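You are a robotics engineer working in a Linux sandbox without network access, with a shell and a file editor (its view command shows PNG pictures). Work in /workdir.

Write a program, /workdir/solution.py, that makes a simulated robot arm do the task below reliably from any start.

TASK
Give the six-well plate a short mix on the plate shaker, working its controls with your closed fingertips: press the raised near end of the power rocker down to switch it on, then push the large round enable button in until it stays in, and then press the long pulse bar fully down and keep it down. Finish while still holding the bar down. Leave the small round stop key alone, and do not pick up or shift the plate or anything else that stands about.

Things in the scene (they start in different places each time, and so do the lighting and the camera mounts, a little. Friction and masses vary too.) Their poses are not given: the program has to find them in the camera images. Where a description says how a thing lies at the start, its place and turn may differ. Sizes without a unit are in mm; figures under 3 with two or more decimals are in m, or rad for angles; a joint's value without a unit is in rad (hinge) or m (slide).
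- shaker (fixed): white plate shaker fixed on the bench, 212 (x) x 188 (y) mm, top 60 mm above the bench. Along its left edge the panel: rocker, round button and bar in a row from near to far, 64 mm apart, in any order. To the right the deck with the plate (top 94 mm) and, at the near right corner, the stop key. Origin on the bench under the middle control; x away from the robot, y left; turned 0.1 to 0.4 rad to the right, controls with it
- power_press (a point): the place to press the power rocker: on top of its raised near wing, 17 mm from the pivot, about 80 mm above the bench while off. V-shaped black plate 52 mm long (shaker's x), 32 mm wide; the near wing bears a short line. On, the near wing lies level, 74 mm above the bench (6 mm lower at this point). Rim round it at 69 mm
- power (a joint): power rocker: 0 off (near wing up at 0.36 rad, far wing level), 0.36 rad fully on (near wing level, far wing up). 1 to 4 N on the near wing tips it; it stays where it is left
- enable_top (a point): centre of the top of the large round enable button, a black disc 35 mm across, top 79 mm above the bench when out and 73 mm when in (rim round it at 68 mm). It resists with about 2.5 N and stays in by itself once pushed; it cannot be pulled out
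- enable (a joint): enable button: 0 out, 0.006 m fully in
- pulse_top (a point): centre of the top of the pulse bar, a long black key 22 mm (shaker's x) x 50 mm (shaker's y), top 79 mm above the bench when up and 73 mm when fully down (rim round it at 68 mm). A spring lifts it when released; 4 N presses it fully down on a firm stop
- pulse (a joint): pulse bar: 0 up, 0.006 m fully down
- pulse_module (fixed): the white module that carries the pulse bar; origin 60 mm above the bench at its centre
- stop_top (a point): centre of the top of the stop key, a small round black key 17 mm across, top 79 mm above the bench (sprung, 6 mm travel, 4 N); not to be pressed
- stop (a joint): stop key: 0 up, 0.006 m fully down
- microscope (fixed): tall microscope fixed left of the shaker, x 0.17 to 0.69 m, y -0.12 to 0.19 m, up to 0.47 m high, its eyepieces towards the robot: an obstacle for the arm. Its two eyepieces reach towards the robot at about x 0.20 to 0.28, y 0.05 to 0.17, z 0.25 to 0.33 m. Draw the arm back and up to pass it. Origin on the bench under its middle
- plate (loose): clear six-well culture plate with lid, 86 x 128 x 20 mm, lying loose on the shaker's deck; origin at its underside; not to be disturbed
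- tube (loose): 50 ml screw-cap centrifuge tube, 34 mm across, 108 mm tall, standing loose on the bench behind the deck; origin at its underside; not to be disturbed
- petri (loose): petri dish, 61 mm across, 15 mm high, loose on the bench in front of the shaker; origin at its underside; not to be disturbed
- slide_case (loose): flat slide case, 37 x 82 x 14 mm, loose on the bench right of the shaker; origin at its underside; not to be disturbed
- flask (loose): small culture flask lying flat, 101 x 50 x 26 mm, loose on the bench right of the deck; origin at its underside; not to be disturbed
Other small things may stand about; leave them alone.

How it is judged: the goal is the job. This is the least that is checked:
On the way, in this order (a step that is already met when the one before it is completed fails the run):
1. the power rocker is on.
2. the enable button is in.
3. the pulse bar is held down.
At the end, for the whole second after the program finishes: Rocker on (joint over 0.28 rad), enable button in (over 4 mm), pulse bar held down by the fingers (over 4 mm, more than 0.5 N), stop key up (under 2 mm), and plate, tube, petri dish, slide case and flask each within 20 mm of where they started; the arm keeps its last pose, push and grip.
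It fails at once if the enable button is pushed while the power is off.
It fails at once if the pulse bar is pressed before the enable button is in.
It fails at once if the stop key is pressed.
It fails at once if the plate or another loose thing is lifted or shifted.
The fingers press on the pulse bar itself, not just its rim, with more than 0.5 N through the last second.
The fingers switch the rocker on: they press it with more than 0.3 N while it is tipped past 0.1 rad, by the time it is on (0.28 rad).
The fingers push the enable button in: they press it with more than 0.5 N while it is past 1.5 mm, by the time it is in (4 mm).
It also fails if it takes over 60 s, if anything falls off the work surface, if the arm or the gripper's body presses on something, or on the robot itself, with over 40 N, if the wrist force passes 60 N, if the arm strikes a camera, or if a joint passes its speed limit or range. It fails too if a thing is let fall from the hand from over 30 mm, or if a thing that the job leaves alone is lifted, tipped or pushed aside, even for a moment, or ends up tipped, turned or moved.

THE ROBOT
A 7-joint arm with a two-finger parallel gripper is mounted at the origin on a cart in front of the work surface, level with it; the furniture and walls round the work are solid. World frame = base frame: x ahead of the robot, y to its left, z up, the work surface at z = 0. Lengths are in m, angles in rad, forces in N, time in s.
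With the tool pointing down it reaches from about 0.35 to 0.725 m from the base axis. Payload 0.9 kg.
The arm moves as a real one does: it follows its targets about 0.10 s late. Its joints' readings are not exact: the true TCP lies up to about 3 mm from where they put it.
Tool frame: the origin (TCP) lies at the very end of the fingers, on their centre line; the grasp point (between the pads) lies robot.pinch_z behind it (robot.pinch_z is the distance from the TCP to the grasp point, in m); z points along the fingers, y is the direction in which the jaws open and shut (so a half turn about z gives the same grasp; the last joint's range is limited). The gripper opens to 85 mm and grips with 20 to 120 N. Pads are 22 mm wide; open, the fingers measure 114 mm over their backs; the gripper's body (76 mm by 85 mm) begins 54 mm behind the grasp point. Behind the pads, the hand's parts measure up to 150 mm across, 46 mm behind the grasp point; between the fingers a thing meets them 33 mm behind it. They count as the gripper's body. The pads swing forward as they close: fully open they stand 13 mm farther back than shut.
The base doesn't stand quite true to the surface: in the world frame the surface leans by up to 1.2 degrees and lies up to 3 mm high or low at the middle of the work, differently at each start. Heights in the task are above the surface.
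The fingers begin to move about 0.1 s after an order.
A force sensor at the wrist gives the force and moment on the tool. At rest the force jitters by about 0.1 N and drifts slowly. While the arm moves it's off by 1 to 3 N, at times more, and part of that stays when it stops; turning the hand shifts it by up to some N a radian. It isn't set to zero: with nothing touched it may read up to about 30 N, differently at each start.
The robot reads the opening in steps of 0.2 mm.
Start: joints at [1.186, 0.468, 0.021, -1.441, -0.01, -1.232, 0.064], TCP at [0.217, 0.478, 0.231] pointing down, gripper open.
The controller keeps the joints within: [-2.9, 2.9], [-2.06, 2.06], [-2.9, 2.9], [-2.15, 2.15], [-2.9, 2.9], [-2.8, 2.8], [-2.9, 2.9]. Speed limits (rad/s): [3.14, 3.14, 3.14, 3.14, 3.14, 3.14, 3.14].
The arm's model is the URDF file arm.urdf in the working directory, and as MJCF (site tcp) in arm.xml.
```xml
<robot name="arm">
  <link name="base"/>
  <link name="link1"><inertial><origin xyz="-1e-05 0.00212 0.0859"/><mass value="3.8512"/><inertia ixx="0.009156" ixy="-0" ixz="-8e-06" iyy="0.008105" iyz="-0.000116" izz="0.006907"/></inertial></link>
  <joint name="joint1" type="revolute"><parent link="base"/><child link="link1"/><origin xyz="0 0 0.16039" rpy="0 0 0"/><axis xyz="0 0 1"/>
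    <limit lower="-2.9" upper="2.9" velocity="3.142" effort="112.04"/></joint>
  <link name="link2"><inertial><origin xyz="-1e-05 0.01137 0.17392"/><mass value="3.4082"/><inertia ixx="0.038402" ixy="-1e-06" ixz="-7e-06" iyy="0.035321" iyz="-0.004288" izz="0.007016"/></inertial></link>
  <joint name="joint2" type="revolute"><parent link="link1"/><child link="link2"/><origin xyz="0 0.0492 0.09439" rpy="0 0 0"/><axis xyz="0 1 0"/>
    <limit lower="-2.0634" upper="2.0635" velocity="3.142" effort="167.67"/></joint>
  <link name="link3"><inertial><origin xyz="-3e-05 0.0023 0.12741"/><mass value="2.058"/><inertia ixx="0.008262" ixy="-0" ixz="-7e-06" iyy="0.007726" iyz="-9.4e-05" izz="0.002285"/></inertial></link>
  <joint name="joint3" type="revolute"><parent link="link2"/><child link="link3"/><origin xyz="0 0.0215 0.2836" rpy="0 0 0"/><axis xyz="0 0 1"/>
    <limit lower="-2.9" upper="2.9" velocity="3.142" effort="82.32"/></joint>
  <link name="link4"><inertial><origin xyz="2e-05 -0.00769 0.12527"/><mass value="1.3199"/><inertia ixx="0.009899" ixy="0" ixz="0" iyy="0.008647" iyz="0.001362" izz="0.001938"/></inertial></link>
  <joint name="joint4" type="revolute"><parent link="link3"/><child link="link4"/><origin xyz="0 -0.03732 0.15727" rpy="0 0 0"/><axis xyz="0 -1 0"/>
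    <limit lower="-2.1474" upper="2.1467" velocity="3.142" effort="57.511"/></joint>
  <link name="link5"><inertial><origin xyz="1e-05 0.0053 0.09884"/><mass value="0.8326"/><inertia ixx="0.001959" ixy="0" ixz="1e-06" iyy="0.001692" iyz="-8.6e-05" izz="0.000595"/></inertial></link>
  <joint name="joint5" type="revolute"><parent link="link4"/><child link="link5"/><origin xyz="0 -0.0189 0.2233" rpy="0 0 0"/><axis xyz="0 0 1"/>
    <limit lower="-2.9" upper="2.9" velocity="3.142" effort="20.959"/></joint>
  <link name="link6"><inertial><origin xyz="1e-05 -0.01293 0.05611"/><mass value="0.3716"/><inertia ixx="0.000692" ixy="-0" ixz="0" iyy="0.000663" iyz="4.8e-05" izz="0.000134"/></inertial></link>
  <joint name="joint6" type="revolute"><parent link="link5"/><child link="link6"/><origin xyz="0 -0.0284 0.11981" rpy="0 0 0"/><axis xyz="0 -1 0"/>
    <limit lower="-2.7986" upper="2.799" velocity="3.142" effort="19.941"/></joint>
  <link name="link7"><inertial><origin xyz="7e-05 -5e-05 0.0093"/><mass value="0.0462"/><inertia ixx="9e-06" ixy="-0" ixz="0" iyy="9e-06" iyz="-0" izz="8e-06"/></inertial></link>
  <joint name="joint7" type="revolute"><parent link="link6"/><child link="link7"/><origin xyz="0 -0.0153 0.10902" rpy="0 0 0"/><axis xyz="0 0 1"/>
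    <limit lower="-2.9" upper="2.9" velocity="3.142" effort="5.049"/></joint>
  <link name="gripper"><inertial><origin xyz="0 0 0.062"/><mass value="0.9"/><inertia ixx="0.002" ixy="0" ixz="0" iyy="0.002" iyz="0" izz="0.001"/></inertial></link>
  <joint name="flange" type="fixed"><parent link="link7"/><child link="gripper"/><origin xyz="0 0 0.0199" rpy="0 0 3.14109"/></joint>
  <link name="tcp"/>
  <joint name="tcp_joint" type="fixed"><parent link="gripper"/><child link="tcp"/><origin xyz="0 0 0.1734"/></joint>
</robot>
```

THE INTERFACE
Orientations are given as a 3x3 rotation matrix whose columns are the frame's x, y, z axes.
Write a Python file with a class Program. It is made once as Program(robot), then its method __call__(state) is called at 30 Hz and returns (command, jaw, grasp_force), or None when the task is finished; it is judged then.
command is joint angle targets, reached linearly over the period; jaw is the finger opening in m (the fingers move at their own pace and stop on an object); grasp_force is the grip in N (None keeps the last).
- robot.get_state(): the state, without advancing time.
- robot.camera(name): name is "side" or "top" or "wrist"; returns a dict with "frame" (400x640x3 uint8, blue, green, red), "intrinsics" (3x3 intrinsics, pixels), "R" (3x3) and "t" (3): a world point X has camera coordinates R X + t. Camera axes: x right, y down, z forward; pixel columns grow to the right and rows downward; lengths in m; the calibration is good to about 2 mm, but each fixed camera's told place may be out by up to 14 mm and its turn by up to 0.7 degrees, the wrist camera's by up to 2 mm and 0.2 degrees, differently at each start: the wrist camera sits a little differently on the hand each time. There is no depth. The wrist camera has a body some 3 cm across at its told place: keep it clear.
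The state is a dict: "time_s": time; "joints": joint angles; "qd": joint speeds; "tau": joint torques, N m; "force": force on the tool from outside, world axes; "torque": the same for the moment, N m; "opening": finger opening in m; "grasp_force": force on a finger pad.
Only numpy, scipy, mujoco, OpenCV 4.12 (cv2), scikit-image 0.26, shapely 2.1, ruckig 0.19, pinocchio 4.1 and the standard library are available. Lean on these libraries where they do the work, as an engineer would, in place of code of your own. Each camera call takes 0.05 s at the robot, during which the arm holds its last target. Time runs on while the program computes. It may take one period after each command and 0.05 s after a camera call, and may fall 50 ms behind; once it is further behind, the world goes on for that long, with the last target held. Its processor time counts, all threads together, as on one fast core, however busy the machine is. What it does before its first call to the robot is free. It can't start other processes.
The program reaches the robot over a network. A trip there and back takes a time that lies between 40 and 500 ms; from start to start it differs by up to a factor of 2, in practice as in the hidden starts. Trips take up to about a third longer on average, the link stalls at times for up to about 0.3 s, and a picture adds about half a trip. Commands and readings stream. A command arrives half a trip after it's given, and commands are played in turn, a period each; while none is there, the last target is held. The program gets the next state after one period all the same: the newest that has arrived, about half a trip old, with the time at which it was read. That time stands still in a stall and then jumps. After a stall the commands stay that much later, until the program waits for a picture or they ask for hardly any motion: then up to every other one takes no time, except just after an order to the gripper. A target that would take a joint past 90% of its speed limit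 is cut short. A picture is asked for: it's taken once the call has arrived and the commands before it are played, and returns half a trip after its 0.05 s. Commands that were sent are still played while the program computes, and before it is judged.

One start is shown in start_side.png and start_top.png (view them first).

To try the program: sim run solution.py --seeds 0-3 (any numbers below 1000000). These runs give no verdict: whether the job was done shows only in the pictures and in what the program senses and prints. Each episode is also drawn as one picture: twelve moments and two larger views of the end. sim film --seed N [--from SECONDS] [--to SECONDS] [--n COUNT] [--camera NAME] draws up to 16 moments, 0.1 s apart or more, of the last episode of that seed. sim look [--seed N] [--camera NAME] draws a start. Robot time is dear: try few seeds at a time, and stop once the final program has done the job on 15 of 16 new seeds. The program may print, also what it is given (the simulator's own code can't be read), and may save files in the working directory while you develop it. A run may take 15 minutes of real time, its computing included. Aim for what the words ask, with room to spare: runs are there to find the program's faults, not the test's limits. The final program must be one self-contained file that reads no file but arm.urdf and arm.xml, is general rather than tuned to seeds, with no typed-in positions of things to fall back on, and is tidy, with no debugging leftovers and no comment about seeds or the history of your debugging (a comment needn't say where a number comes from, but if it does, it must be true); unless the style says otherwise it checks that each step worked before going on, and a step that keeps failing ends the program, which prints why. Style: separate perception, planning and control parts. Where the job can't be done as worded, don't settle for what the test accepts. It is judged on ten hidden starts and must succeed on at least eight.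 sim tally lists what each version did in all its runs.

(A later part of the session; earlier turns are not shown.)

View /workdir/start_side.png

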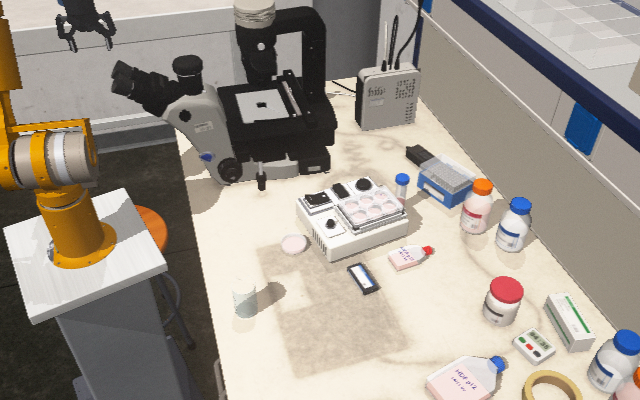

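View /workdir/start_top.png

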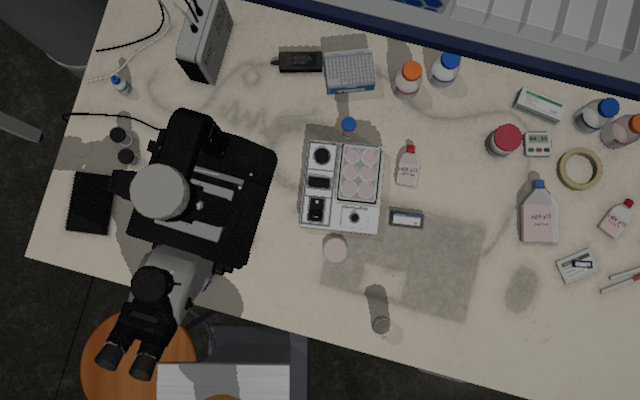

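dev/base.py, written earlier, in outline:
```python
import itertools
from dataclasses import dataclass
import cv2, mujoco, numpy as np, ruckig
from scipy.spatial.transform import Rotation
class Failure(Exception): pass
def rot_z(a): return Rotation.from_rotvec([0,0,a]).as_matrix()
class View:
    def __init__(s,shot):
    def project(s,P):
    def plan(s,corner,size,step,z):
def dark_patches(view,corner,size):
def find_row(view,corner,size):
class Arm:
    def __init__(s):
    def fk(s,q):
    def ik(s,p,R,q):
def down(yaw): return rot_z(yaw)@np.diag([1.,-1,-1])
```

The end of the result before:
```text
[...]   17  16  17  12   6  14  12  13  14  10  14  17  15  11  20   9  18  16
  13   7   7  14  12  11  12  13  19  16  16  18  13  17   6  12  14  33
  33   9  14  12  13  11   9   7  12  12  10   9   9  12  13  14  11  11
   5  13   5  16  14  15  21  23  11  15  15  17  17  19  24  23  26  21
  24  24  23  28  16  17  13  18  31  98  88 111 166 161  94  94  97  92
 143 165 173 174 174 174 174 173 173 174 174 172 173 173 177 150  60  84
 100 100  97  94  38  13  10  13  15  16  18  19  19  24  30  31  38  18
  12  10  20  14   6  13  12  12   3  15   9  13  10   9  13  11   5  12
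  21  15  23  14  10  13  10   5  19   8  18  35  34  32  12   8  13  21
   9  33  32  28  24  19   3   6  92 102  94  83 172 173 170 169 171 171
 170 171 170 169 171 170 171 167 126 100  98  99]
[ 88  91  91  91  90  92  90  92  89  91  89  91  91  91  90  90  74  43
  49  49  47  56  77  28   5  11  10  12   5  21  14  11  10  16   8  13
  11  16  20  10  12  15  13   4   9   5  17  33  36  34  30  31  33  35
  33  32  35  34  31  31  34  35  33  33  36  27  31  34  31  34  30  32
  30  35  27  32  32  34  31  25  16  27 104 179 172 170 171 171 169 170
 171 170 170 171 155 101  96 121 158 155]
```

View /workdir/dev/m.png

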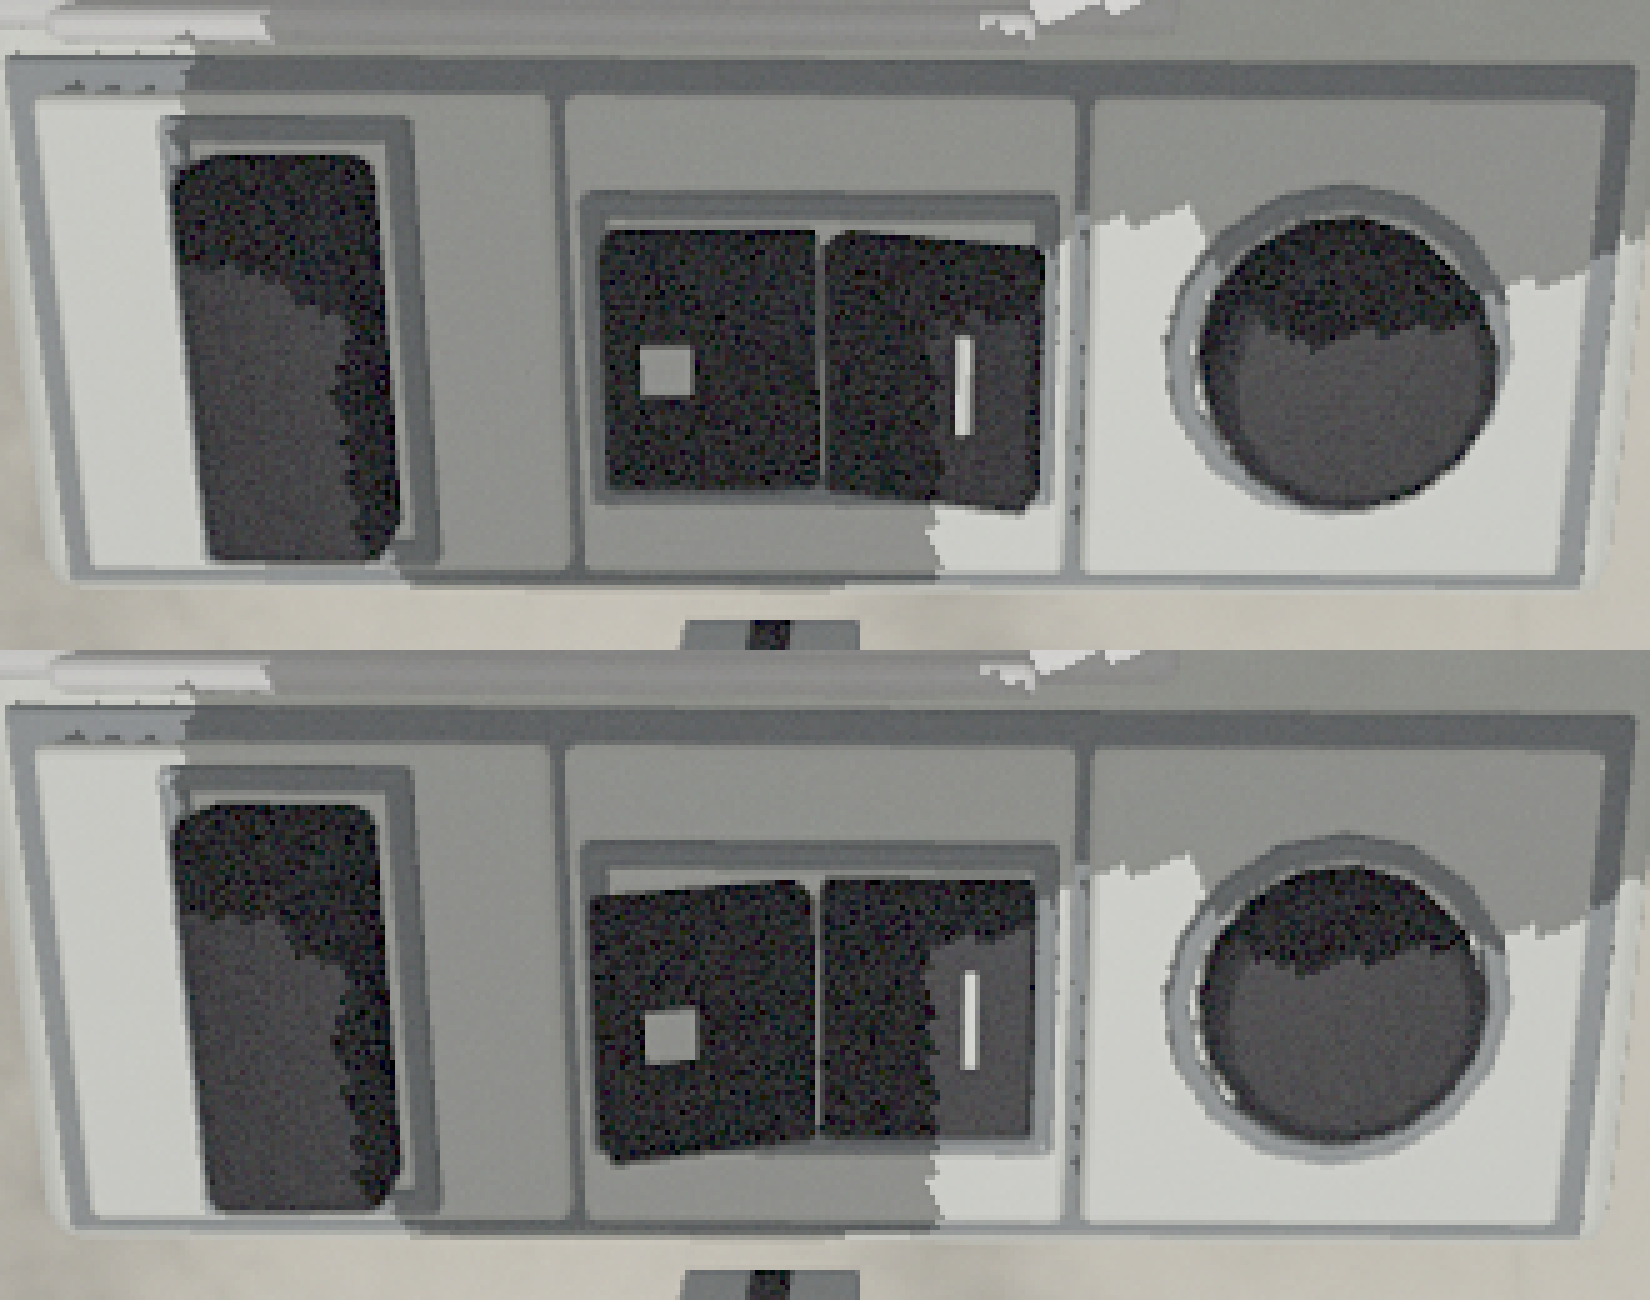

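```bash
cd /workdir; mkdir -p dev/tops; for s in $(seq 0 59); do f=$(sim look --seed $s --camera top | awk '{print $2}'); mv $f dev/tops/$s.png; done
cat > dev/t3.py <<'E'
import sys,time; sys.path.insert(0,'dev')
from base import *
import pickle
np.set_printoptions(precision=3,suppress=True)
d=pickle.load(open('dev/grab.pkl','rb'))['top']
ref=cv2.imread('dev/tops/0.png',0); v0=View(d)
def prep(g):
    g=np.log(g.astype(np.float32)+10); return cv2.GaussianBlur(g,(0,0),1.2)-cv2.GaussianBlur(g,(0,0),6)
sift=cv2.SIFT_create(contrastThreshold=.01); k0,d0=sift.detectAndCompute(ref,None)
rows=[]
for s in range(60):
    im=cv2.imread(f'dev/tops/{s}.png'); g=cv2.cvtColor(im,cv2.COLOR_BGR2GRAY)
    k,dd=sift.detectAndCompute(g,None)
    m=[a for a,b in cv2.BFMatcher().knnMatch(dd,d0,k=2) if a.distance<.8*b.distance]
    H,inl=cv2.findHomography(np.float32([k[a.queryIdx].pt for a in m]),np.float32([k0[a.trainIdx].pt for a in m]),cv2.RANSAC,2.5)
    w=cv2.warpPerspective(im,H,(640,400)); 
    e,r=find_row(View(dict(d,frame=w)),(0.3,-0.6),(0.55,0.75))
    c,yaw,o=r; far=c+.064*np.array([np.cos(yaw),np.sin(yaw)]); rows.append((far[1],s,w))
    print(s,inl.sum(),'%.4f'%e,c,'%.2f'%yaw,far,'%.3f'%np.hypot(*far),o)
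rows.sort(key=lambda r:-r[0]); print([r[1] for r in rows[:6]])
cv2.imwrite('dev/m.png',np.vstack([np.hstack([cv2.resize(r[2][70:300,120:420],None,fx=2,fy=2) for r in rows[i:i+3]]) for i in (0,3)]))
E
python dev/t3.py
```

View /workdir/dev/m.png

```text
0 1342 0.0016 [ 0.571 -0.243] -0.44 [ 0.629 -0.27 ] 0.684 ('button', 'rocker', 'bar')
1 434 0.0015 [ 0.589 -0.245] -0.09 [ 0.653 -0.251] 0.700 ('rocker', 'bar', 'button')
2 478 0.0026 [ 0.579 -0.209] -0.32 [ 0.639 -0.229] 0.679 ('bar', 'rocker', 'button')
3 489 0.0021 [ 0.57  -0.229] -0.13 [ 0.633 -0.238] 0.677 ('bar', 'button', 'rocker')
4 348 0.0012 [ 0.608 -0.201] -0.38 [ 0.668 -0.225] 0.705 ('rocker', 'bar', 'button')
5 349 0.0011 [ 0.567 -0.284] -0.34 [ 0.627 -0.305] 0.698 ('button', 'rocker', 'bar')
6 298 0.0018 [ 0.622 -0.201] -0.29 [ 0.684 -0.22 ] 0.718 ('bar', 'rocker', 'button')
7 432 0.0018 [ 0.582 -0.175] -0.26 [ 0.644 -0.192] 0.671 ('bar', 'button', 'rocker')
8 362 0.0013 [ 0.555 -0.215] -0.14 [ 0.619 -0.223] 0.658 ('bar', 'rocker', 'button')
9 350 0.0017 [ 0.618 -0.218] -0.21 [ 0.681 -0.231] 0.719 ('rocker', 'button', 'bar')
10 467 0.0016 [ 0.6   -0.247] -0.39 [ 0.659 -0.271] 0.712 ('bar', 'rocker', 'button')
11 419 0.0022 [ 0.538 -0.243] -0.34 [ 0.599 -0.264] 0.654 ('button', 'bar', 'rocker')
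12 451 0.0019 [ 0.55  -0.257] -0.38 [ 0.61  -0.281] 0.671 ('rocker', 'bar', 'button')
13 396 0.0008 [ 0.604 -0.19 ] -0.23 [ 0.666 -0.204] 0.697 ('rocker', 'button', 'bar')
14 354 0.0022 [ 0.554 -0.208] -0.10 [ 0.617 -0.215] 0.653 ('bar', 'rocker', 'button')
15 279 0.0022 [ 0.576 -0.283] -0.43 [ 0.634 -0.31 ] 0.706 ('button', 'rocker', 'bar')
16 403 0.0017 [ 0.53 -0.22] -0.29 [ 0.592 -0.238] 0.638 ('rocker', 'bar', 'button')
17 452 0.0020 [ 0.553 -0.286] -0.44 [ 0.611 -0.314] 0.687 ('button', 'bar', 'rocker')
18 439 0.0013 [ 0.529 -0.273] -0.51 [ 0.585 -0.304] 0.659 ('button', 'bar', 'rocker')
19 372 0.0015 [ 0.615 -0.218] -0.36 [ 0.675 -0.24 ] 0.716 ('rocker', 'bar', 'button')
20 315 0.0026 [ 0.544 -0.205] -0.31 [ 0.605 -0.224] 0.645 ('bar', 'rocker', 'button')
21 387 0.0022 [ 0.551 -0.181] -0.29 [ 0.613 -0.199] 0.644 ('bar', 'button', 'rocker')
22 432 0.0015 [ 0.538 -0.232] -0.18 [ 0.601 -0.243] 0.648 ('button', 'rocker', 'bar')
23 367 0.0022 [ 0.544 -0.175] -0.33 [ 0.604 -0.196] 0.635 ('button', 'bar', 'rocker')
24 262 0.0022 [ 0.545 -0.284] -0.27 [ 0.607 -0.3  ] 0.677 ('rocker', 'button', 'bar')
25 400 0.0018 [ 0.573 -0.232] -0.23 [ 0.635 -0.247] 0.681 ('bar', 'rocker', 'button')
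26 387 0.0025 [ 0.532 -0.22 ] -0.22 [ 0.595 -0.234] 0.639 ('button', 'bar', 'rocker')
27 451 0.0015 [ 0.56  -0.211] -0.21 [ 0.622 -0.224] 0.661 ('rocker', 'bar', 'button')
28 355 0.0015 [ 0.623 -0.214] -0.45 [ 0.681 -0.242] 0.723 ('bar', 'button', 'rocker')
29 453 0.0015 [ 0.517 -0.182] -0.21 [ 0.58  -0.195] 0.611 ('button', 'bar', 'rocker')
30 332 0.0025 [ 0.542 -0.283] -0.21 [ 0.605 -0.297] 0.674 ('rocker', 'button', 'bar')
31 360 0.0041 [ 0.543 -0.202] -0.17 [ 0.606 -0.213] 0.642 ('bar', 'button', 'rocker')
32 339 0.0017 [ 0.591 -0.193] -0.31 [ 0.652 -0.212] 0.686 ('bar', 'rocker', 'button')
33 314 0.0014 [ 0.537 -0.177] -0.27 [ 0.599 -0.194] 0.630 ('bar', 'button', 'rocker')
34 346 0.0021 [ 0.563 -0.166] -0.15 [ 0.627 -0.176] 0.651 ('button', 'rocker', 'bar')
35 467 0.0031 [ 0.584 -0.289] -0.15 [ 0.647 -0.299] 0.713 ('rocker', 'button', 'bar')
36 339 0.0027 [ 0.53 -0.28] -0.35 [ 0.59  -0.303] 0.663 ('button', 'bar', 'rocker')
37 508 0.0018 [ 0.584 -0.202] -0.22 [ 0.646 -0.216] 0.682 ('button', 'rocker', 'bar')
38 355 0.0013 [ 0.557 -0.252] -0.15 [ 0.62  -0.262] 0.673 ('rocker', 'bar', 'button')
39 402 0.0017 [ 0.607 -0.234] -0.38 [ 0.667 -0.258] 0.715 ('bar', 'rocker', 'button')
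40 393 0.0015 [ 0.6   -0.273] -0.47 [ 0.657 -0.302] 0.723 ('button', 'rocker', 'bar')
41 401 0.0041 [ 0.612 -0.182] -0.16 [ 0.676 -0.192] 0.702 ('button', 'bar', 'rocker')
42 303 0.0017 [ 0.577 -0.223] -0.27 [ 0.639 -0.24 ] 0.682 ('rocker', 'button', 'bar')
43 413 0.0021 [ 0.552 -0.257] -0.27 [ 0.614 -0.274] 0.672 ('rocker', 'button', 'bar')
44 455 0.0035 [ 0.531 -0.215] -0.00 [ 0.595 -0.215] 0.633 ('bar', 'button', 'rocker')
45 406 0.0015 [ 0.551 -0.298] -0.18 [ 0.614 -0.309] 0.688 ('rocker', 'bar', 'button')
46 319 0.0023 [ 0.575 -0.27 ] -0.32 [ 0.636 -0.291] 0.699 ('rocker', 'button', 'bar')
47 408 0.0009 [ 0.578 -0.293] -0.57 [ 0.631 -0.328] 0.712 ('rocker', 'bar', 'button')
48 490 0.0023 [ 0.56  -0.284] -0.32 [ 0.62  -0.304] 0.691 ('rocker', 'button', 'bar')
49 382 0.0014 [ 0.56  -0.176] -0.20 [ 0.623 -0.189] 0.650 ('button', 'rocker', 'bar')
50 554 0.0023 [ 0.533 -0.221] -0.08 [ 0.596 -0.226] 0.638 ('bar', 'button', 'rocker')
51 385 0.0022 [ 0.609 -0.204] -0.36 [ 0.669 -0.227] 0.707 ('bar', 'button', 'rocker')
52 489 0.0013 [ 0.603 -0.251] -0.39 [ 0.662 -0.275] 0.717 ('rocker', 'bar', 'button')
53 400 0.0024 [ 0.568 -0.235] -0.21 [ 0.63  -0.249] 0.678 ('rocker', 'button', 'bar')
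54 398 0.0023 [ 0.597 -0.21 ] -0.24 [ 0.659 -0.225] 0.697 ('rocker', 'bar', 'button')
55 386 0.0021 [ 0.552 -0.192] -0.34 [ 0.612 -0.214] 0.649 ('bar', 'button', 'rocker')
56 495 0.0019 [ 0.578 -0.301] -0.19 [ 0.641 -0.313] 0.713 ('bar', 'rocker', 'button')
57 424 0.0015 [ 0.557 -0.223] -0.40 [ 0.616 -0.248] 0.664 ('rocker', 'button', 'bar')
58 370 0.0014 [ 0.57  -0.222] -0.27 [ 0.631 -0.239] 0.675 ('bar', 'rocker', 'button')
59 468 0.0015 [ 0.569 -0.291] -0.45 [ 0.626 -0.319] 0.703 ('rocker', 'button', 'bar')
[34, 49, 7, 41, 33, 29]
```

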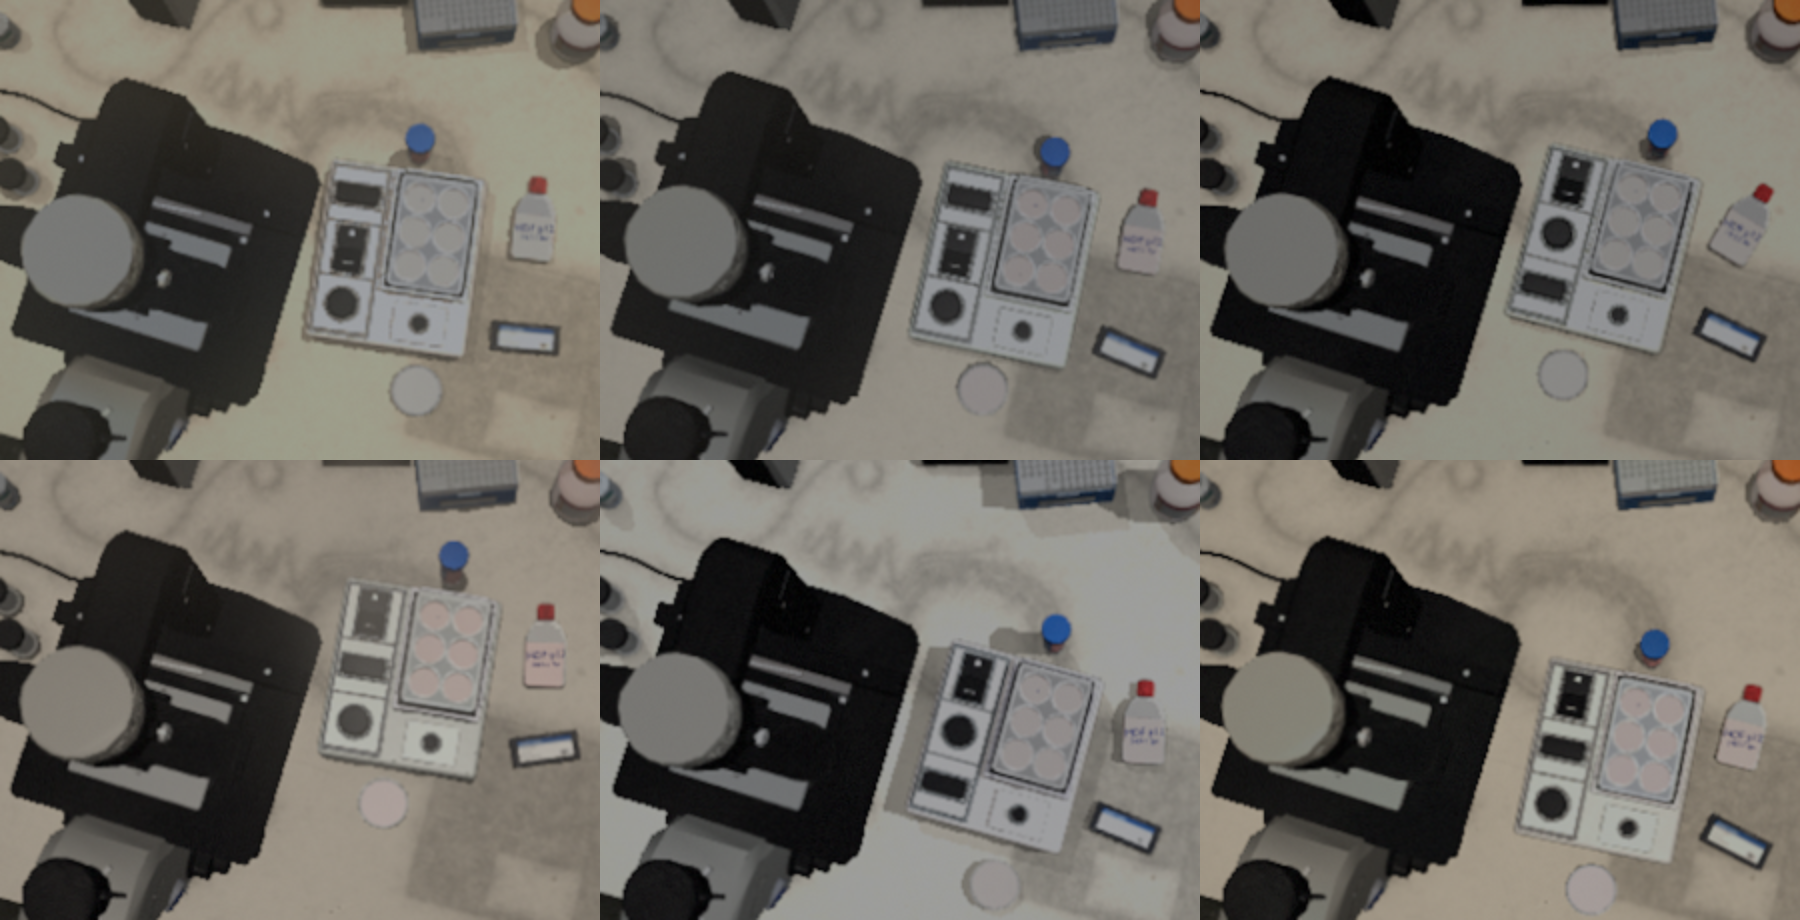

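```bash
cd /workdir; cat > solution.py <<'E'
"""Switch the plate shaker on, push its enable button in and hold its pulse bar down.

Perception finds the row of controls, roughly from above and then closely with the wrist
camera, and reads how far each control is pressed. Planning turns that into tool poses
and joint paths. Control plays the paths and presses by force. Units: m, rad, N, s.
"""
import itertools
from dataclasses import dataclass, replace

import cv2
import mujoco
import numpy as np
import ruckig
from scipy.ndimage import map_coordinates
from scipy.optimize import least_squares
from scipy.spatial.transform import Rotation

cv2.setNumThreads(1)

PERIOD = 1 / 30
UP = np.array([0.0, 0.0, 1.0])

# The panel, in the shaker's frame; heights are above the bench.
ROCKER, BUTTON, BAR = "power rocker", "enable button", "pulse bar"
PITCH = 0.064
RIM_HEIGHT = 0.068
KEY_HEIGHT = 0.079
ROCKER_LEVER = 0.017
FOOTPRINT = {ROCKER: (0.052, 0.032), BUTTON: (0.035, 0.035), BAR: (0.022, 0.050)}
TRAVEL = {ROCKER: 0.36, BUTTON: 0.006, BAR: 0.006}
HIGHEST_POINT = {ROCKER: 0.083, BUTTON: KEY_HEIGHT, BAR: KEY_HEIGHT}
PRESSED_HEIGHT = {ROCKER: 0.074, BUTTON: 0.073, BAR: 0.073}


class Failure(Exception):
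    """The job cannot go on; the message says why."""


def rotation(axis, angle):
    return Rotation.from_euler(axis, angle).as_matrix()


@dataclass(frozen=True)
class Panel:
    """The row of controls: the bench point under the middle one, and their order from near to far."""
    origin: np.ndarray
    yaw: float
    order: tuple

    def to_world(self, control, points):
        """World coordinates of points given relative to the bench point under a control."""
        slot = np.array([(self.order.index(control) - 1) * PITCH, 0.0, 0.0])
        return self.origin + (points + slot) @ rotation("z", self.yaw).T

    def shifted(self, delta):
        return replace(self, origin=self.origin + delta[:3], yaw=self.yaw + delta[3])


# ---------------------------------------------------------------------------- perception

PLAN_STEP = 0.0015          # pixel size of the plan view
MAX_YAW = 0.9               # the row runs roughly away from the robot
SHAPE_TOLERANCE = 0.009     # on the spacing and size of the dark patches
EDGE_CONTRAST = 0.2         # least rise in log brightness that counts as an edge
EDGE_SUPPORT = 0.5          # least share of an outline that must lie on edges


class View:
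    """A calibrated picture."""

    def __init__(self, shot):
        self.K, self.R, self.t = (np.asarray(shot[key], float) for key in ("intrinsics", "R", "t"))
        self.grey = cv2.cvtColor(shot["frame"], cv2.COLOR_BGR2GRAY)
        self.log = np.log(cv2.GaussianBlur(self.grey.astype(np.float32), (0, 0), 0.6) + 15)

    def project(self, points):
        pixels = (points @ self.R.T + self.t) @ self.K.T
        return pixels[:, :2] / pixels[:, 2:]

    def plan(self, low, high, height):
        """The picture resampled on a level rectangle, with x along its rows and y down its columns."""
        grid = np.array([[PLAN_STEP, 0, low[0]], [0, PLAN_STEP, low[1]], [0, 0, height]])
        homography = self.K @ (self.R @ grid + np.outer(self.t, UP))
        size = tuple(int(n) for n in (high - low) / PLAN_STEP)
        return cv2.warpPerspective(self.grey, homography, size, borderMode=cv2.BORDER_REPLICATE,
                                   flags=cv2.INTER_LINEAR | cv2.WARP_INVERSE_MAP)

    def rise(self, pixels, normals, offsets):
        """Rise in log brightness along each normal, at each offset from its pixel."""
        def sample(shift):
            at = pixels[:, None] + (offsets + shift)[None, :, None] * normals[:, None]
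            return map_coordinates(self.log, [at[..., 1], at[..., 0]], order=1, mode="nearest")
        return sample(1.0) - sample(-1.0)


def dark_patches(plan, level):
    """(centre, hull) of the compact, control-sized patches darker than level, from near to far."""
    mask = cv2.morphologyEx((plan < level).astype(np.uint8), cv2.MORPH_OPEN, np.ones((3, 3), np.uint8))
    patches = []
    for contour in cv2.findContours(mask, cv2.RETR_LIST, cv2.CHAIN_APPROX_SIMPLE)[0]:
        hull = cv2.convexHull(contour)
        moments = cv2.moments(hull)
        area = moments["m00"]
        if 5e-4 < area * PLAN_STEP ** 2 < 3e-3 and cv2.contourArea(contour) > 0.7 * area:
            centre = np.array([moments["m10"], moments["m01"]]) / area
            patches.append((centre * PLAN_STEP, hull[:, 0] * PLAN_STEP))
    return sorted(patches, key=lambda patch: patch[0][0])


def find_panel(view, low, high):
    """The row of three dark patches between low and high that best matches the controls, or None."""
    plan = cv2.medianBlur(view.plan(low, high, (RIM_HEIGHT + KEY_HEIGHT) / 2), 3)
    slots = np.array([[-PITCH, 0], [0, 0], [PITCH, 0]])
    best, least = None, 2 * SHAPE_TOLERANCE
    for level in np.geomspace(0.15, 0.9, 14) * np.percentile(plan, 85):
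        for row in itertools.combinations(dark_patches(plan, level), 3):
            centres = np.array([centre for centre, _ in row])
            along = centres[2] - centres[0]
            yaw = np.arctan2(along[1], along[0])
            axes = rotation("z", yaw)[:2, :2]
            spacing_error = np.abs((centres - centres.mean(axis=0)) @ axes - slots).max()
            if abs(yaw) > MAX_YAW or spacing_error > SHAPE_TOLERANCE:
                continue
            sizes = np.array([np.ptp(hull @ axes, axis=0) for _, hull in row])
            for order in itertools.permutations(FOOTPRINT):
                size_error = np.abs(sizes - [FOOTPRINT[control] for control in order]).max()
                if size_error < SHAPE_TOLERANCE and size_error + spacing_error < least:
                    least = size_error + spacing_error
                    best = Panel(np.r_[low + centres.mean(axis=0), 0.0], yaw, order)
    return best


def rounded_block(length, width, radius, bottom, top):
    """Vertices of an upright block with rounded corners, centred on the z axis."""
    angles = (np.arange(24) + 0.5) * np.pi / 12
    ring = np.c_[np.cos(angles), np.sin(angles)]
    ring = radius * ring + np.sign(ring) * (np.array([length, width]) / 2 - radius)
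    return np.vstack([np.c_[ring, np.full(len(ring), z)] for z in (bottom, top)])


def control_parts(control, pressed):
    """The convex parts of a control that is pressed by the given share of its travel."""
    length, width = FOOTPRINT[control]
    moved = pressed * TRAVEL[control]
    if control != ROCKER:
        radius = width / 2 if control == BUTTON else 0.0025
        return [rounded_block(length, width, radius, RIM_HEIGHT, KEY_HEIGHT - moved)]
    half_thickness = 0.002
    wing = rounded_block(length / 2, width, 0.002, -half_thickness, half_thickness)
    pivot = (PRESSED_HEIGHT[ROCKER] - half_thickness) * UP
    return [pivot + (wing + [side * length / 4, 0, 0]) @ rotation("y", tilt).T
            for side, tilt in ((-1, TRAVEL[ROCKER] - moved), (1, -moved))]


def outline(view, panel, control, pressed):
    """Points on a control's silhouette, relative to the control, and their outward normals in the picture."""
    points, normals = [], []
    for part in control_parts(control, pressed):
        pixels = view.project(panel.to_world(control, part))
        hull = cv2.convexHull(pixels.astype(np.float32), returnPoints=False)[:, 0]
        loop = np.r_[hull, hull[0]]
        sides = np.diff(pixels[loop], axis=0)
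        lengths = np.linalg.norm(sides, axis=1)
        run = np.r_[0, np.cumsum(lengths)]
        at = (np.arange(60) + 0.5) / 60 * run[-1]
        side = np.searchsorted(run, at) - 1
        points.append(np.column_stack([np.interp(at, run, part[loop, k]) for k in range(3)]))
        normals.append(sides[side, ::-1] * [1, -1] / lengths[side, None])
    points, normals = np.vstack(points), np.vstack(normals)
    if control == ROCKER:
        clear_of_seam = np.abs(points[:, 0]) > 0.004
        return points[clear_of_seam], normals[clear_of_seam]
    return points, normals


def fit_panel(view, panel, pressed):
    """Refine the panel's pose by laying outlines on the picture's edges; None if they do not fit.

    pressed maps each control that is to be used to the share of its travel that it is pressed.
    """
    for reach in (6, 4, 3, 2):
        outlines = {control: outline(view, panel, control, share) for control, share in pressed.items()}
        normals = np.vstack([normal for _, normal in outlines.values()])

        def project(delta):
            moved = panel.shifted(delta)
            return view.project(np.vstack([moved.to_world(control, points)
                                           for control, (points, _) in outlines.items()]))

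        start = project(np.zeros(4))
        offsets = np.arange(-reach, reach + 0.1, 0.25)
        rise = view.rise(start, normals, offsets)
        edges, seen = offsets[rise.argmax(axis=1)], rise.max(axis=1) > EDGE_CONTRAST
        if seen.mean() < EDGE_SUPPORT:
            return None
        fit = least_squares(lambda delta: (((project(delta) - start) * normals).sum(axis=1) - edges)[seen],
                            np.zeros(4), loss="soft_l1", f_scale=0.5, x_scale=[1e-3, 1e-3, 1e-3, 1e-2],
                            ftol=1e-3)
        panel = panel.shifted(fit.x)
    return panel if np.sum(np.abs(fit.fun) < 1.2) > EDGE_SUPPORT * len(seen) else None


def pressed_share(view, panel, control):
    """How far a control is pressed, as the share of its travel whose outline has the sharpest edge."""
    def sharpness(share):
        points, normals = outline(view, panel, control, share)
        pixels = view.project(panel.to_world(control, points))
        return view.rise(pixels, normals, np.zeros(1)).clip(0).mean()
    return max(np.linspace(-0.2, 1.2, 15), key=sharpness)


# ------------------------------------------------------------------------------ planning

REACH = np.array([0.35, 0.725])
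TRANSIT_HEIGHT = 0.56       # above the microscope, which is up to 0.47 high
LEAN = 0.2                  # of the tool, away from the microscope
PAD_HALF_WIDTH = 0.011
JOINT_LIMITS = np.array([2.9, 2.06, 2.9, 2.15, 2.9, 2.8, 2.9]) - 0.05


class Kinematics:
    def __init__(self):
        self.model = mujoco.MjModel.from_xml_path("arm.xml")
        self.data = mujoco.MjData(self.model)

    def forward(self, joints):
        self.data.qpos[:] = joints
        mujoco.mj_kinematics(self.model, self.data)
        tcp = self.data.site("tcp")
        return tcp.xpos.copy(), tcp.xmat.reshape(3, 3).copy()

    def inverse(self, position, orientation, guess):
        """Joints near guess that give the tool pose. Joint 3 stays put, which keeps the elbow up."""
        joints, jacobian = guess.copy(), np.zeros((6, 7))
        for _ in range(60):
            at, turned = self.forward(joints)
            error = np.r_[position - at, Rotation.from_matrix(orientation @ turned.T).as_rotvec()]
            if np.abs(error).max() < 1e-6 and np.all(np.abs(joints) < JOINT_LIMITS):
                return joints
            mujoco.mj_comPos(self.model, self.data)
            mujoco.mj_jacSite(self.model, self.data, jacobian[:3], jacobian[3:], self.model.site("tcp").id)
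            jacobian[:, 2] = 0
            step = jacobian.T @ np.linalg.solve(jacobian @ jacobian.T + 1e-6 * np.eye(6), error)
            joints += step / max(1, np.abs(step).max() / 0.3)
        raise Failure(f"the point {np.round(position, 3)} is out of reach")


def progress(speed, acceleration):
    """A smooth run from 0 to 1 within the given limits, one value a period."""
    request, trajectory = ruckig.InputParameter(1), ruckig.Trajectory(1)
    request.current_position, request.target_position = [0.0], [1.0]
    request.max_velocity, request.max_acceleration = [speed], [acceleration]
    request.max_jerk = [6 * acceleration]
    ruckig.Ruckig(1).calculate(request, trajectory)
    times = np.r_[np.arange(PERIOD, trajectory.duration, PERIOD), trajectory.duration]
    return [trajectory.at_time(time)[0][0] for time in times]


def joint_path(start, goal):
    span = max(np.abs(goal - start).max(), 1e-3)
    return [start + share * (goal - start) for share in progress(1.0 / span, 2.0 / span)]


def line_path(kinematics, joints, position, orientation, speed):
    start, turned = kinematics.forward(joints)
    turn = Rotation.from_matrix(orientation @ turned.T).as_rotvec()
    span = max(np.linalg.norm(position - start), 0.2 * np.linalg.norm(turn), 1e-3)
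    path = []
    for share in progress(speed / span, 0.5 / span):
        joints = kinematics.inverse(start + share * (position - start),
                                    Rotation.from_rotvec(share * turn).as_matrix() @ turned, joints)
        path.append(joints)
    return path


def pointing_down(heading):
    return rotation("z", heading) @ np.diag([1.0, -1.0, -1.0])


def tool_orientation(panel):
    """Jaws along the row, and the wrist camera and the lean on the side away from the microscope."""
    return rotation("z", panel.yaw) @ rotation("x", LEAN) @ pointing_down(-np.pi / 2)


def transit_path(kinematics, joints, panel):
    """Draw the hand back and up, then swing it over the microscope to the shaker's bearing."""
    def aloft(point, turn, guess):
        bearing = np.arctan2(point[1], point[0])
        position = rotation("z", bearing) @ [REACH[0], 0, TRANSIT_HEIGHT]
        return kinematics.inverse(position, pointing_down(bearing + turn), guess)

    raised = aloft(kinematics.forward(joints)[0], 0.0, joints)
    swung = aloft(panel.origin, -np.pi / 2, np.r_[0.0, raised[1:6], np.pi / 2])
    return joint_path(joints, raised) + joint_path(raised, swung)


def viewing_point(panel, distance, along=0.0):
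    """Where the TCP stands for a wrist picture of the row: drawn back along the tool's axis."""
    target = panel.to_world(panel.order[1], np.array([along, 0.0, KEY_HEIGHT]))
    return target - distance * tool_orientation(panel)[:, 2]


def pressing_point(panel, control, height):
    """Where the TCP stands when the fingertips' lowest edge is at a height over a control."""
    along = -ROCKER_LEVER if control == ROCKER else 0.0
    return panel.to_world(control, np.array([along, 0.0, height + PAD_HALF_WIDTH * np.sin(LEAN)]))


# ------------------------------------------------------------------------------- control

GRIP_FORCE = 40.0
COLLISION_FORCE = 30.0
FIRM_FORCE = 9.0            # well over the 4 N that any control takes, so it means a stop
PRESS_SPEED = 0.006
CREEP_SPEED = 0.0015
MAX_LEAD = 0.0025           # a target this far under the TCP only creeps on, which bounds the force


class Arm:
    """Motions as generators: each yields one joint target a period."""

    def __init__(self, kinematics):
        self.kinematics = kinematics
        self.state = self.target = self.tare = None

    def update(self, state):
        self.state = state
        if self.target is None:
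            self.target, self.tare = np.array(state["joints"]), np.array(state["force"])

    def position(self):
        return self.kinematics.forward(self.state["joints"])[0]

    def push(self):
        return self.state["force"][2] - self.tare[2]

    def follow(self, path):
        for target in path:
            force = np.linalg.norm(self.state["force"] - self.tare)
            if force > COLLISION_FORCE:
                raise Failure(f"the hand met something on its way ({force:.0f} N)")
            self.target = target
            yield target

    def move(self, position, orientation, speed=0.15):
        yield from self.follow(line_path(self.kinematics, self.target, position, orientation, speed))

    def settle(self):
        """Wait in free space until the arm has arrived and is still, then zero the force."""
        goal = self.kinematics.forward(self.target)[0]
        readings = {}
        for _ in range(round(3 / PERIOD)):
            yield self.target
            readings[self.state["time_s"]] = (self.position(), self.state["force"])
            positions, forces = (np.array(column[-5:]) for column in zip(*readings.values()))
            if (len(positions) == 5 and np.ptp(positions, axis=0).max() < 0.0004
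                    and np.linalg.norm(positions[-1] - goal) < 0.006):
                self.tare = forces.mean(axis=0)
                return
        raise Failure("the arm does not come to rest at its target")

    def press(self, floor):
        """Go straight down onto a firm stop and stay there. Returns the TCP's height, or None at floor."""
        position, orientation = self.kinematics.forward(self.target)
        firm_since = None
        while position[2] > floor:
            height, now = self.position()[2], self.state["time_s"]
            if self.push() > FIRM_FORCE:
                firm_since = now if firm_since is None else firm_since
                if now - firm_since > 0.6:
                    return height
            else:
                firm_since = None
                position[2] -= PERIOD * (PRESS_SPEED if height - position[2] < MAX_LEAD else CREEP_SPEED)
                self.target = self.kinematics.inverse(position, orientation, self.target)
            yield self.target
        return None

    def lift(self, distance):
        position, orientation = self.kinematics.forward(self.target)
        path = line_path(self.kinematics, self.target, position + distance * UP, orientation, 0.1)
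        for self.target in path:
            yield self.target


# ------------------------------------------------------------------------------- the job

ATTEMPTS = 3
FAR_VIEW, NEAR_VIEW = 0.135, 0.10
VIEW_SHIFTS = (0.0, -0.04, 0.03)    # along the row: another viewpoint has other glare and shadows
HOVER = 0.025
STANDOFF = 0.008
STOP_TOLERANCE = 0.0045             # less than the 5 mm from a pressed control down to its rim
PRESSED_ENOUGH = 0.7


class Program:
    def __init__(self, robot):
        self.robot = robot
        self.arm = Arm(Kinematics())
        self.panel = None
        self.pressed = dict.fromkeys(FOOTPRINT, 0.0)
        self.height_error = 0.0
        self.steps = self.job()

    def __call__(self, state):
        self.arm.update(state)
        try:
            return next(self.steps), 0.0, GRIP_FORCE
        except StopIteration:
            print("Done: power on, enable button in, holding the pulse bar down.")
        except Failure as failure:
            print(f"Stopped: {failure}.")
        return None

    def job(self):
        self.panel = self.survey()
        yield from self.arm.follow(transit_path(self.arm.kinematics, self.arm.target, self.panel))
        yield from self.locate(FAR_VIEW)
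        yield from self.locate(NEAR_VIEW)
        yield from self.latch(ROCKER)
        yield from self.latch(BUTTON)
        yield from self.hold(BAR)

    def survey(self):
        """Find the panel roughly, anywhere within the arm's reach."""
        low, high = np.array([0.2, -REACH[1]]), np.array([REACH[1] + 0.1, REACH[1]])
        for _ in range(ATTEMPTS):
            panel = find_panel(View(self.robot.camera("top")), low, high)
            if panel:
                return panel
        raise Failure("the top camera does not show the shaker's controls")

    def look(self, distance, along):
        yield from self.arm.move(viewing_point(self.panel, distance, along), tool_orientation(self.panel), 0.3)
        yield from self.arm.settle()
        return View(self.robot.camera("wrist"))

    def locate(self, distance):
        """Measure the panel's pose and the order of its controls with the wrist camera."""
        for along in VIEW_SHIFTS:
            view = yield from self.look(distance, along)
            rough = find_panel(view, self.panel.origin[:2] - 0.15, self.panel.origin[:2] + 0.15)
            panel = fit_panel(view, rough or self.panel, self.pressed)
            if panel:
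                self.panel = panel
                return
        raise Failure("the wrist camera does not show the shaker's controls")

    def press(self, control):
        """Press a control and stay on it. True if it met a firm stop at the height of its full travel."""
        orientation = tool_orientation(self.panel)
        start = pressing_point(self.panel, control, HIGHEST_POINT[control] + STANDOFF + self.height_error)
        expected = pressing_point(self.panel, control, PRESSED_HEIGHT[control] + self.height_error)[2]
        yield from self.arm.move(start + HOVER * UP, orientation)
        yield from self.arm.move(start, orientation)
        yield from self.arm.settle()
        height = yield from self.arm.press(floor=expected - STOP_TOLERANCE - 2 * MAX_LEAD)
        if height is None:
            print(f"{control}: no firm stop")
            return False
        print(f"{control}: firm stop {1000 * (height - expected):+.1f} mm from the expected height, "
              f"at {self.arm.push():.0f} N")
        if abs(height - expected) > STOP_TOLERANCE:
            return False
        self.height_error += height - expected
        return True

    def latch(self, control):
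        """Press a control that stays where it is left, let go, and see that it has stayed."""
        others = {name: share for name, share in self.pressed.items() if name != control}
        for along in VIEW_SHIFTS:
            bottomed = yield from self.press(control)
            yield from self.arm.lift(HOVER + STANDOFF)
            view = yield from self.look(NEAR_VIEW, along)
            panel = fit_panel(view, self.panel, others)
            share = pressed_share(view, panel or self.panel, control)
            print(f"{control}: seen at {share:.0%} of its travel")
            if bottomed and share >= PRESSED_ENOUGH:
                self.pressed[control] = 1.0
                return
        raise Failure(f"the {control} does not go down and stay down")

    def hold(self, control):
        """Press a sprung control fully down and keep it there."""
        for _ in range(ATTEMPTS):
            if (yield from self.press(control)):
                return
            yield from self.arm.lift(HOVER + STANDOFF)
            yield from self.locate(NEAR_VIEW)
        raise Failure(f"the {control} does not go fully down")
E
cat > dev/t4.py <<'E'
import sys,time; sys.path.insert(0,'.')
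from solution import *
import pickle
np.set_printoptions(precision=4,suppress=True)
d=pickle.load(open('dev/grab.pkl','rb'))
bad=0
for s in range(60):
    t=time.time();p=find_panel(View(dict(d['top'],frame=cv2.imread(f'dev/tops/{s}.png'))),np.array([.2,-.725]),np.array([.825,.725]))
    print(s,None if p is None else ''.join(o.split()[1][:2] for o in p.order)+' %.2f %.2f'%tuple(p.origin[:2]),end=' | ')
print(time.time()-t)
log,sh=pickle.load(open('dev/probe_5710.pkl','rb'))
ims=[]
for k,pr in (('a',(0,0,0)),('c',(0,0,0)),('rocker2',(1,0,0)),('button2',(1,1,0))):
    v=View(sh[k]);c=np.array([.57,-.24]);pr=dict(zip(FOOTPRINT,pr))
    t=time.time();r=find_panel(v,c-.15,c+.15);p=fit_panel(v,r,pr);print(k,r.origin,p.origin,p.yaw,time.time()-t)
    for c in FOOTPRINT:
        q=fit_panel(v,p,{a:b for a,b in pr.items() if a!=c});print('  ',c,pressed_share(v,p,c),pressed_share(v,q,c),q.origin)
    im=cv2.resize((255*(sh[k]['frame']/255.)**.55).astype(np.uint8),None,fx=4,fy=4,interpolation=cv2.INTER_NEAREST)
    for c in pr:
        for u in v.project(p.to_world(c,outline(v,p,c,pr[c])[0])): cv2.circle(im,tuple(((u+.5)*4).astype(int)),1,(0,0,255),-1)
    ims.append(im[560:1040,520:1840])
cv2.imwrite('dev/m.png',np.vstack(ims[1::2]))
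K=Kinematics()
for o in [(.62,-.21,-.05),(.6,-.29,-.2),(.52,-.17,-.3),(.58,-.3,-.58),(.63,-.2,-.1)]:
    P=Panel(np.r_[o[:2],0],o[2],(BUTTON,ROCKER,BAR))
    pa=transit_path(K,d['state']['joints'],P); R=tool_orientation(P)
    pb=line_path(K,pa[-1],viewing_point(P,FAR_VIEW,.03),R,.3)
    pc=line_path(K,pb[-1],pressing_point(P,BAR,.112),R,.15)
    print(len(pa),len(pb),pa[-1],pb[-1],pc[-1],np.abs(np.diff(pa+pb+pc,axis=0)).max()*30,R[:,2])
E
python dev/t4.py
```

View /workdir/dev/m.png

```text
0 buroba 0.57 -0.24 | 1 robabu 0.62 -0.22 | 2 barobu 0.59 -0.19 | 3 baburo 0.59 -0.22 | 4 robabu 0.59 -0.18 | 5 buroba 0.57 -0.27 | 6 barobu 0.64 -0.18 | 7 baburo 0.60 -0.14 | 8 barobu 0.56 -0.19 | 9 robuba 0.63 -0.22 | 10 barobu 0.61 -0.21 | 11 bubaro 0.53 -0.23 | 12 robabu 0.56 -0.24 | 13 robuba 0.63 -0.18 | 14 barobu 0.55 -0.19 | 15 buroba 0.59 -0.27 | 16 robabu 0.55 -0.21 | 17 bubaro 0.58 -0.28 | 18 bubaro 0.54 -0.27 | 19 robabu 0.62 -0.20 | 20 barobu 0.55 -0.18 | 21 baburo 0.54 -0.15 | 22 buroba 0.53 -0.22 | 23 bubaro 0.56 -0.14 | 24 robuba 0.57 -0.28 | 25 barobu 0.59 -0.21 | 26 bubaro 0.54 -0.20 | 27 robabu 0.58 -0.18 | 28 baburo 0.63 -0.18 | 29 bubaro 0.51 -0.17 | 30 robuba 0.56 -0.27 | 31 baburo 0.56 -0.18 | 32 barobu 0.59 -0.17 | 33 baburo 0.52 -0.18 | 34 buroba 0.58 -0.15 | 35 robuba 0.59 -0.27 | 36 bubaro 0.53 -0.28 | 37 buroba 0.58 -0.19 | 38 robabu 0.55 -0.24 | 39 barobu 0.63 -0.23 | 40 buroba 0.60 -0.28 | 41 bubaro 0.60 -0.17 | 42 robuba 0.57 -0.20 | 43 robuba 0.57 -0.24 | 44 baburo 0.54 -0.21 | 45 robabu 0.55 -0.28 | 46 robuba 0.60 -0.27 | 47 robabu 0.60 -0.29 | 48 robuba 0.55 -0.27 | 49 buroba 0.56 -0.17 | 50 baburo 0.54 -0.21 | 51 baburo 0.63 -0.17 | 52 robabu 0.61 -0.23 | 53 robuba 0.58 -0.24 | 54 robabu 0.60 -0.19 | 55 baburo 0.56 -0.16 | 56 barobu 0.58 -0.27 | 57 robuba 0.55 -0.22 | 58 barobu 0.58 -0.19 | 59 robuba 0.56 -0.26 | 0.06226181983947754
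a [ 0.5657 -0.2418  0.    ] [ 0.5657 -0.2419 -0.0008] -0.4253145564789914 0.02343916893005371
   power rocker 0.09999999999999998 0.19999999999999996 [ 0.5659 -0.2419 -0.0014]
   enable button 0.19999999999999996 0.49999999999999994 [ 0.5648 -0.2423  0.0018]
   pulse bar 0.19999999999999996 -2.7755575615628914e-17 [ 0.5655 -0.2415 -0.0014]
c [ 0.5655 -0.2418  0.    ] [ 0.5656 -0.2419 -0.0008] -0.4242815655251639 0.023297786712646484
   power rocker 0.09999999999999998 0.09999999999999998 [ 0.5657 -0.2421 -0.0013]
   enable button 0.19999999999999996 0.39999999999999997 [ 0.5647 -0.2423  0.0015]
   pulse bar 0.19999999999999996 -0.10000000000000002 [ 0.5654 -0.2415 -0.0014]
rocker2 [ 0.5659 -0.242   0.    ] [ 0.5657 -0.242  -0.0007] -0.4276966693224313 0.02252507209777832
   power rocker 0.8999999999999999 0.8999999999999999 [ 0.5657 -0.2419 -0.0012]
   enable button 0.19999999999999996 0.19999999999999996 [ 0.5658 -0.2422 -0.0003]
   pulse bar 0.19999999999999996 0.5999999999999999 [ 0.5657 -0.2428  0.0014]
button2 [ 0.5662 -0.2424  0.    ] [ 0.5655 -0.2421 -0.0003] -0.4294413376148511 0.020963668823242188
   power rocker 1.0 0.8999999999999999 [ 0.5655 -0.242  -0.0008]
   enable button 1.0999999999999999 1.0 [ 0.5661 -0.242  -0.0011]
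   pulse bar 0.19999999999999996 0.5999999999999999 [ 0.5655 -0.2428  0.0018]
114 72 [-0.2594  0.1113  0.0206 -0.9427 -0.0026 -2.0876  1.6576] [-0.3979  0.9818  0.0206 -0.5392  0.1727 -1.6856  1.2496] [-0.3481  1.0956  0.0206 -0.5825  0.1736 -1.5218  1.2696] 1.0000000000000098 [ 0.0099  0.1984 -0.9801]
114 73 [-0.3831  0.1113  0.0206 -0.9427 -0.0026 -2.0876  1.6576] [-0.5217  1.0278  0.0206 -0.4429  0.175  -1.7303  1.2835] [-0.4734  1.1423  0.0206 -0.4814  0.1743 -1.5709  1.3024] 1.0000000000000098 [ 0.0395  0.1947 -0.9801]
114 65 [-0.2488  0.1113  0.0206 -0.9427 -0.0026 -2.0876  1.6576] [-0.4272  0.6198  0.0206 -1.2371  0.1934 -1.3117  1.4088] [-0.3771  0.7747  0.0206 -1.2486  0.2042 -1.139   1.4214] 1.000000000000003 [ 0.0587  0.1898 -0.9801]
115 72 [-0.4102  0.1113  0.0206 -0.9427 -0.0026 -2.0876  1.6576] [-0.5749  0.8678  0.0206 -0.7692  0.1847 -1.5022  1.5772] [-0.5373  1.0239  0.0206 -0.7343  0.1857 -1.376   1.5892] 1.0000000000000064 [ 0.1089  0.1662 -0.9801]
114 73 [-0.2402  0.1113  0.0206 -0.9427 -0.0026 -2.0876  1.6576] [-0.3834  0.9879  0.0206 -0.526   0.1765 -1.6803  1.3144] [-0.3358  1.1107  0.0206 -0.5494  0.1766 -1.5276  1.3334] 1.0000000000000098 [ 0.0198  0.1977 -0.9801]
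```

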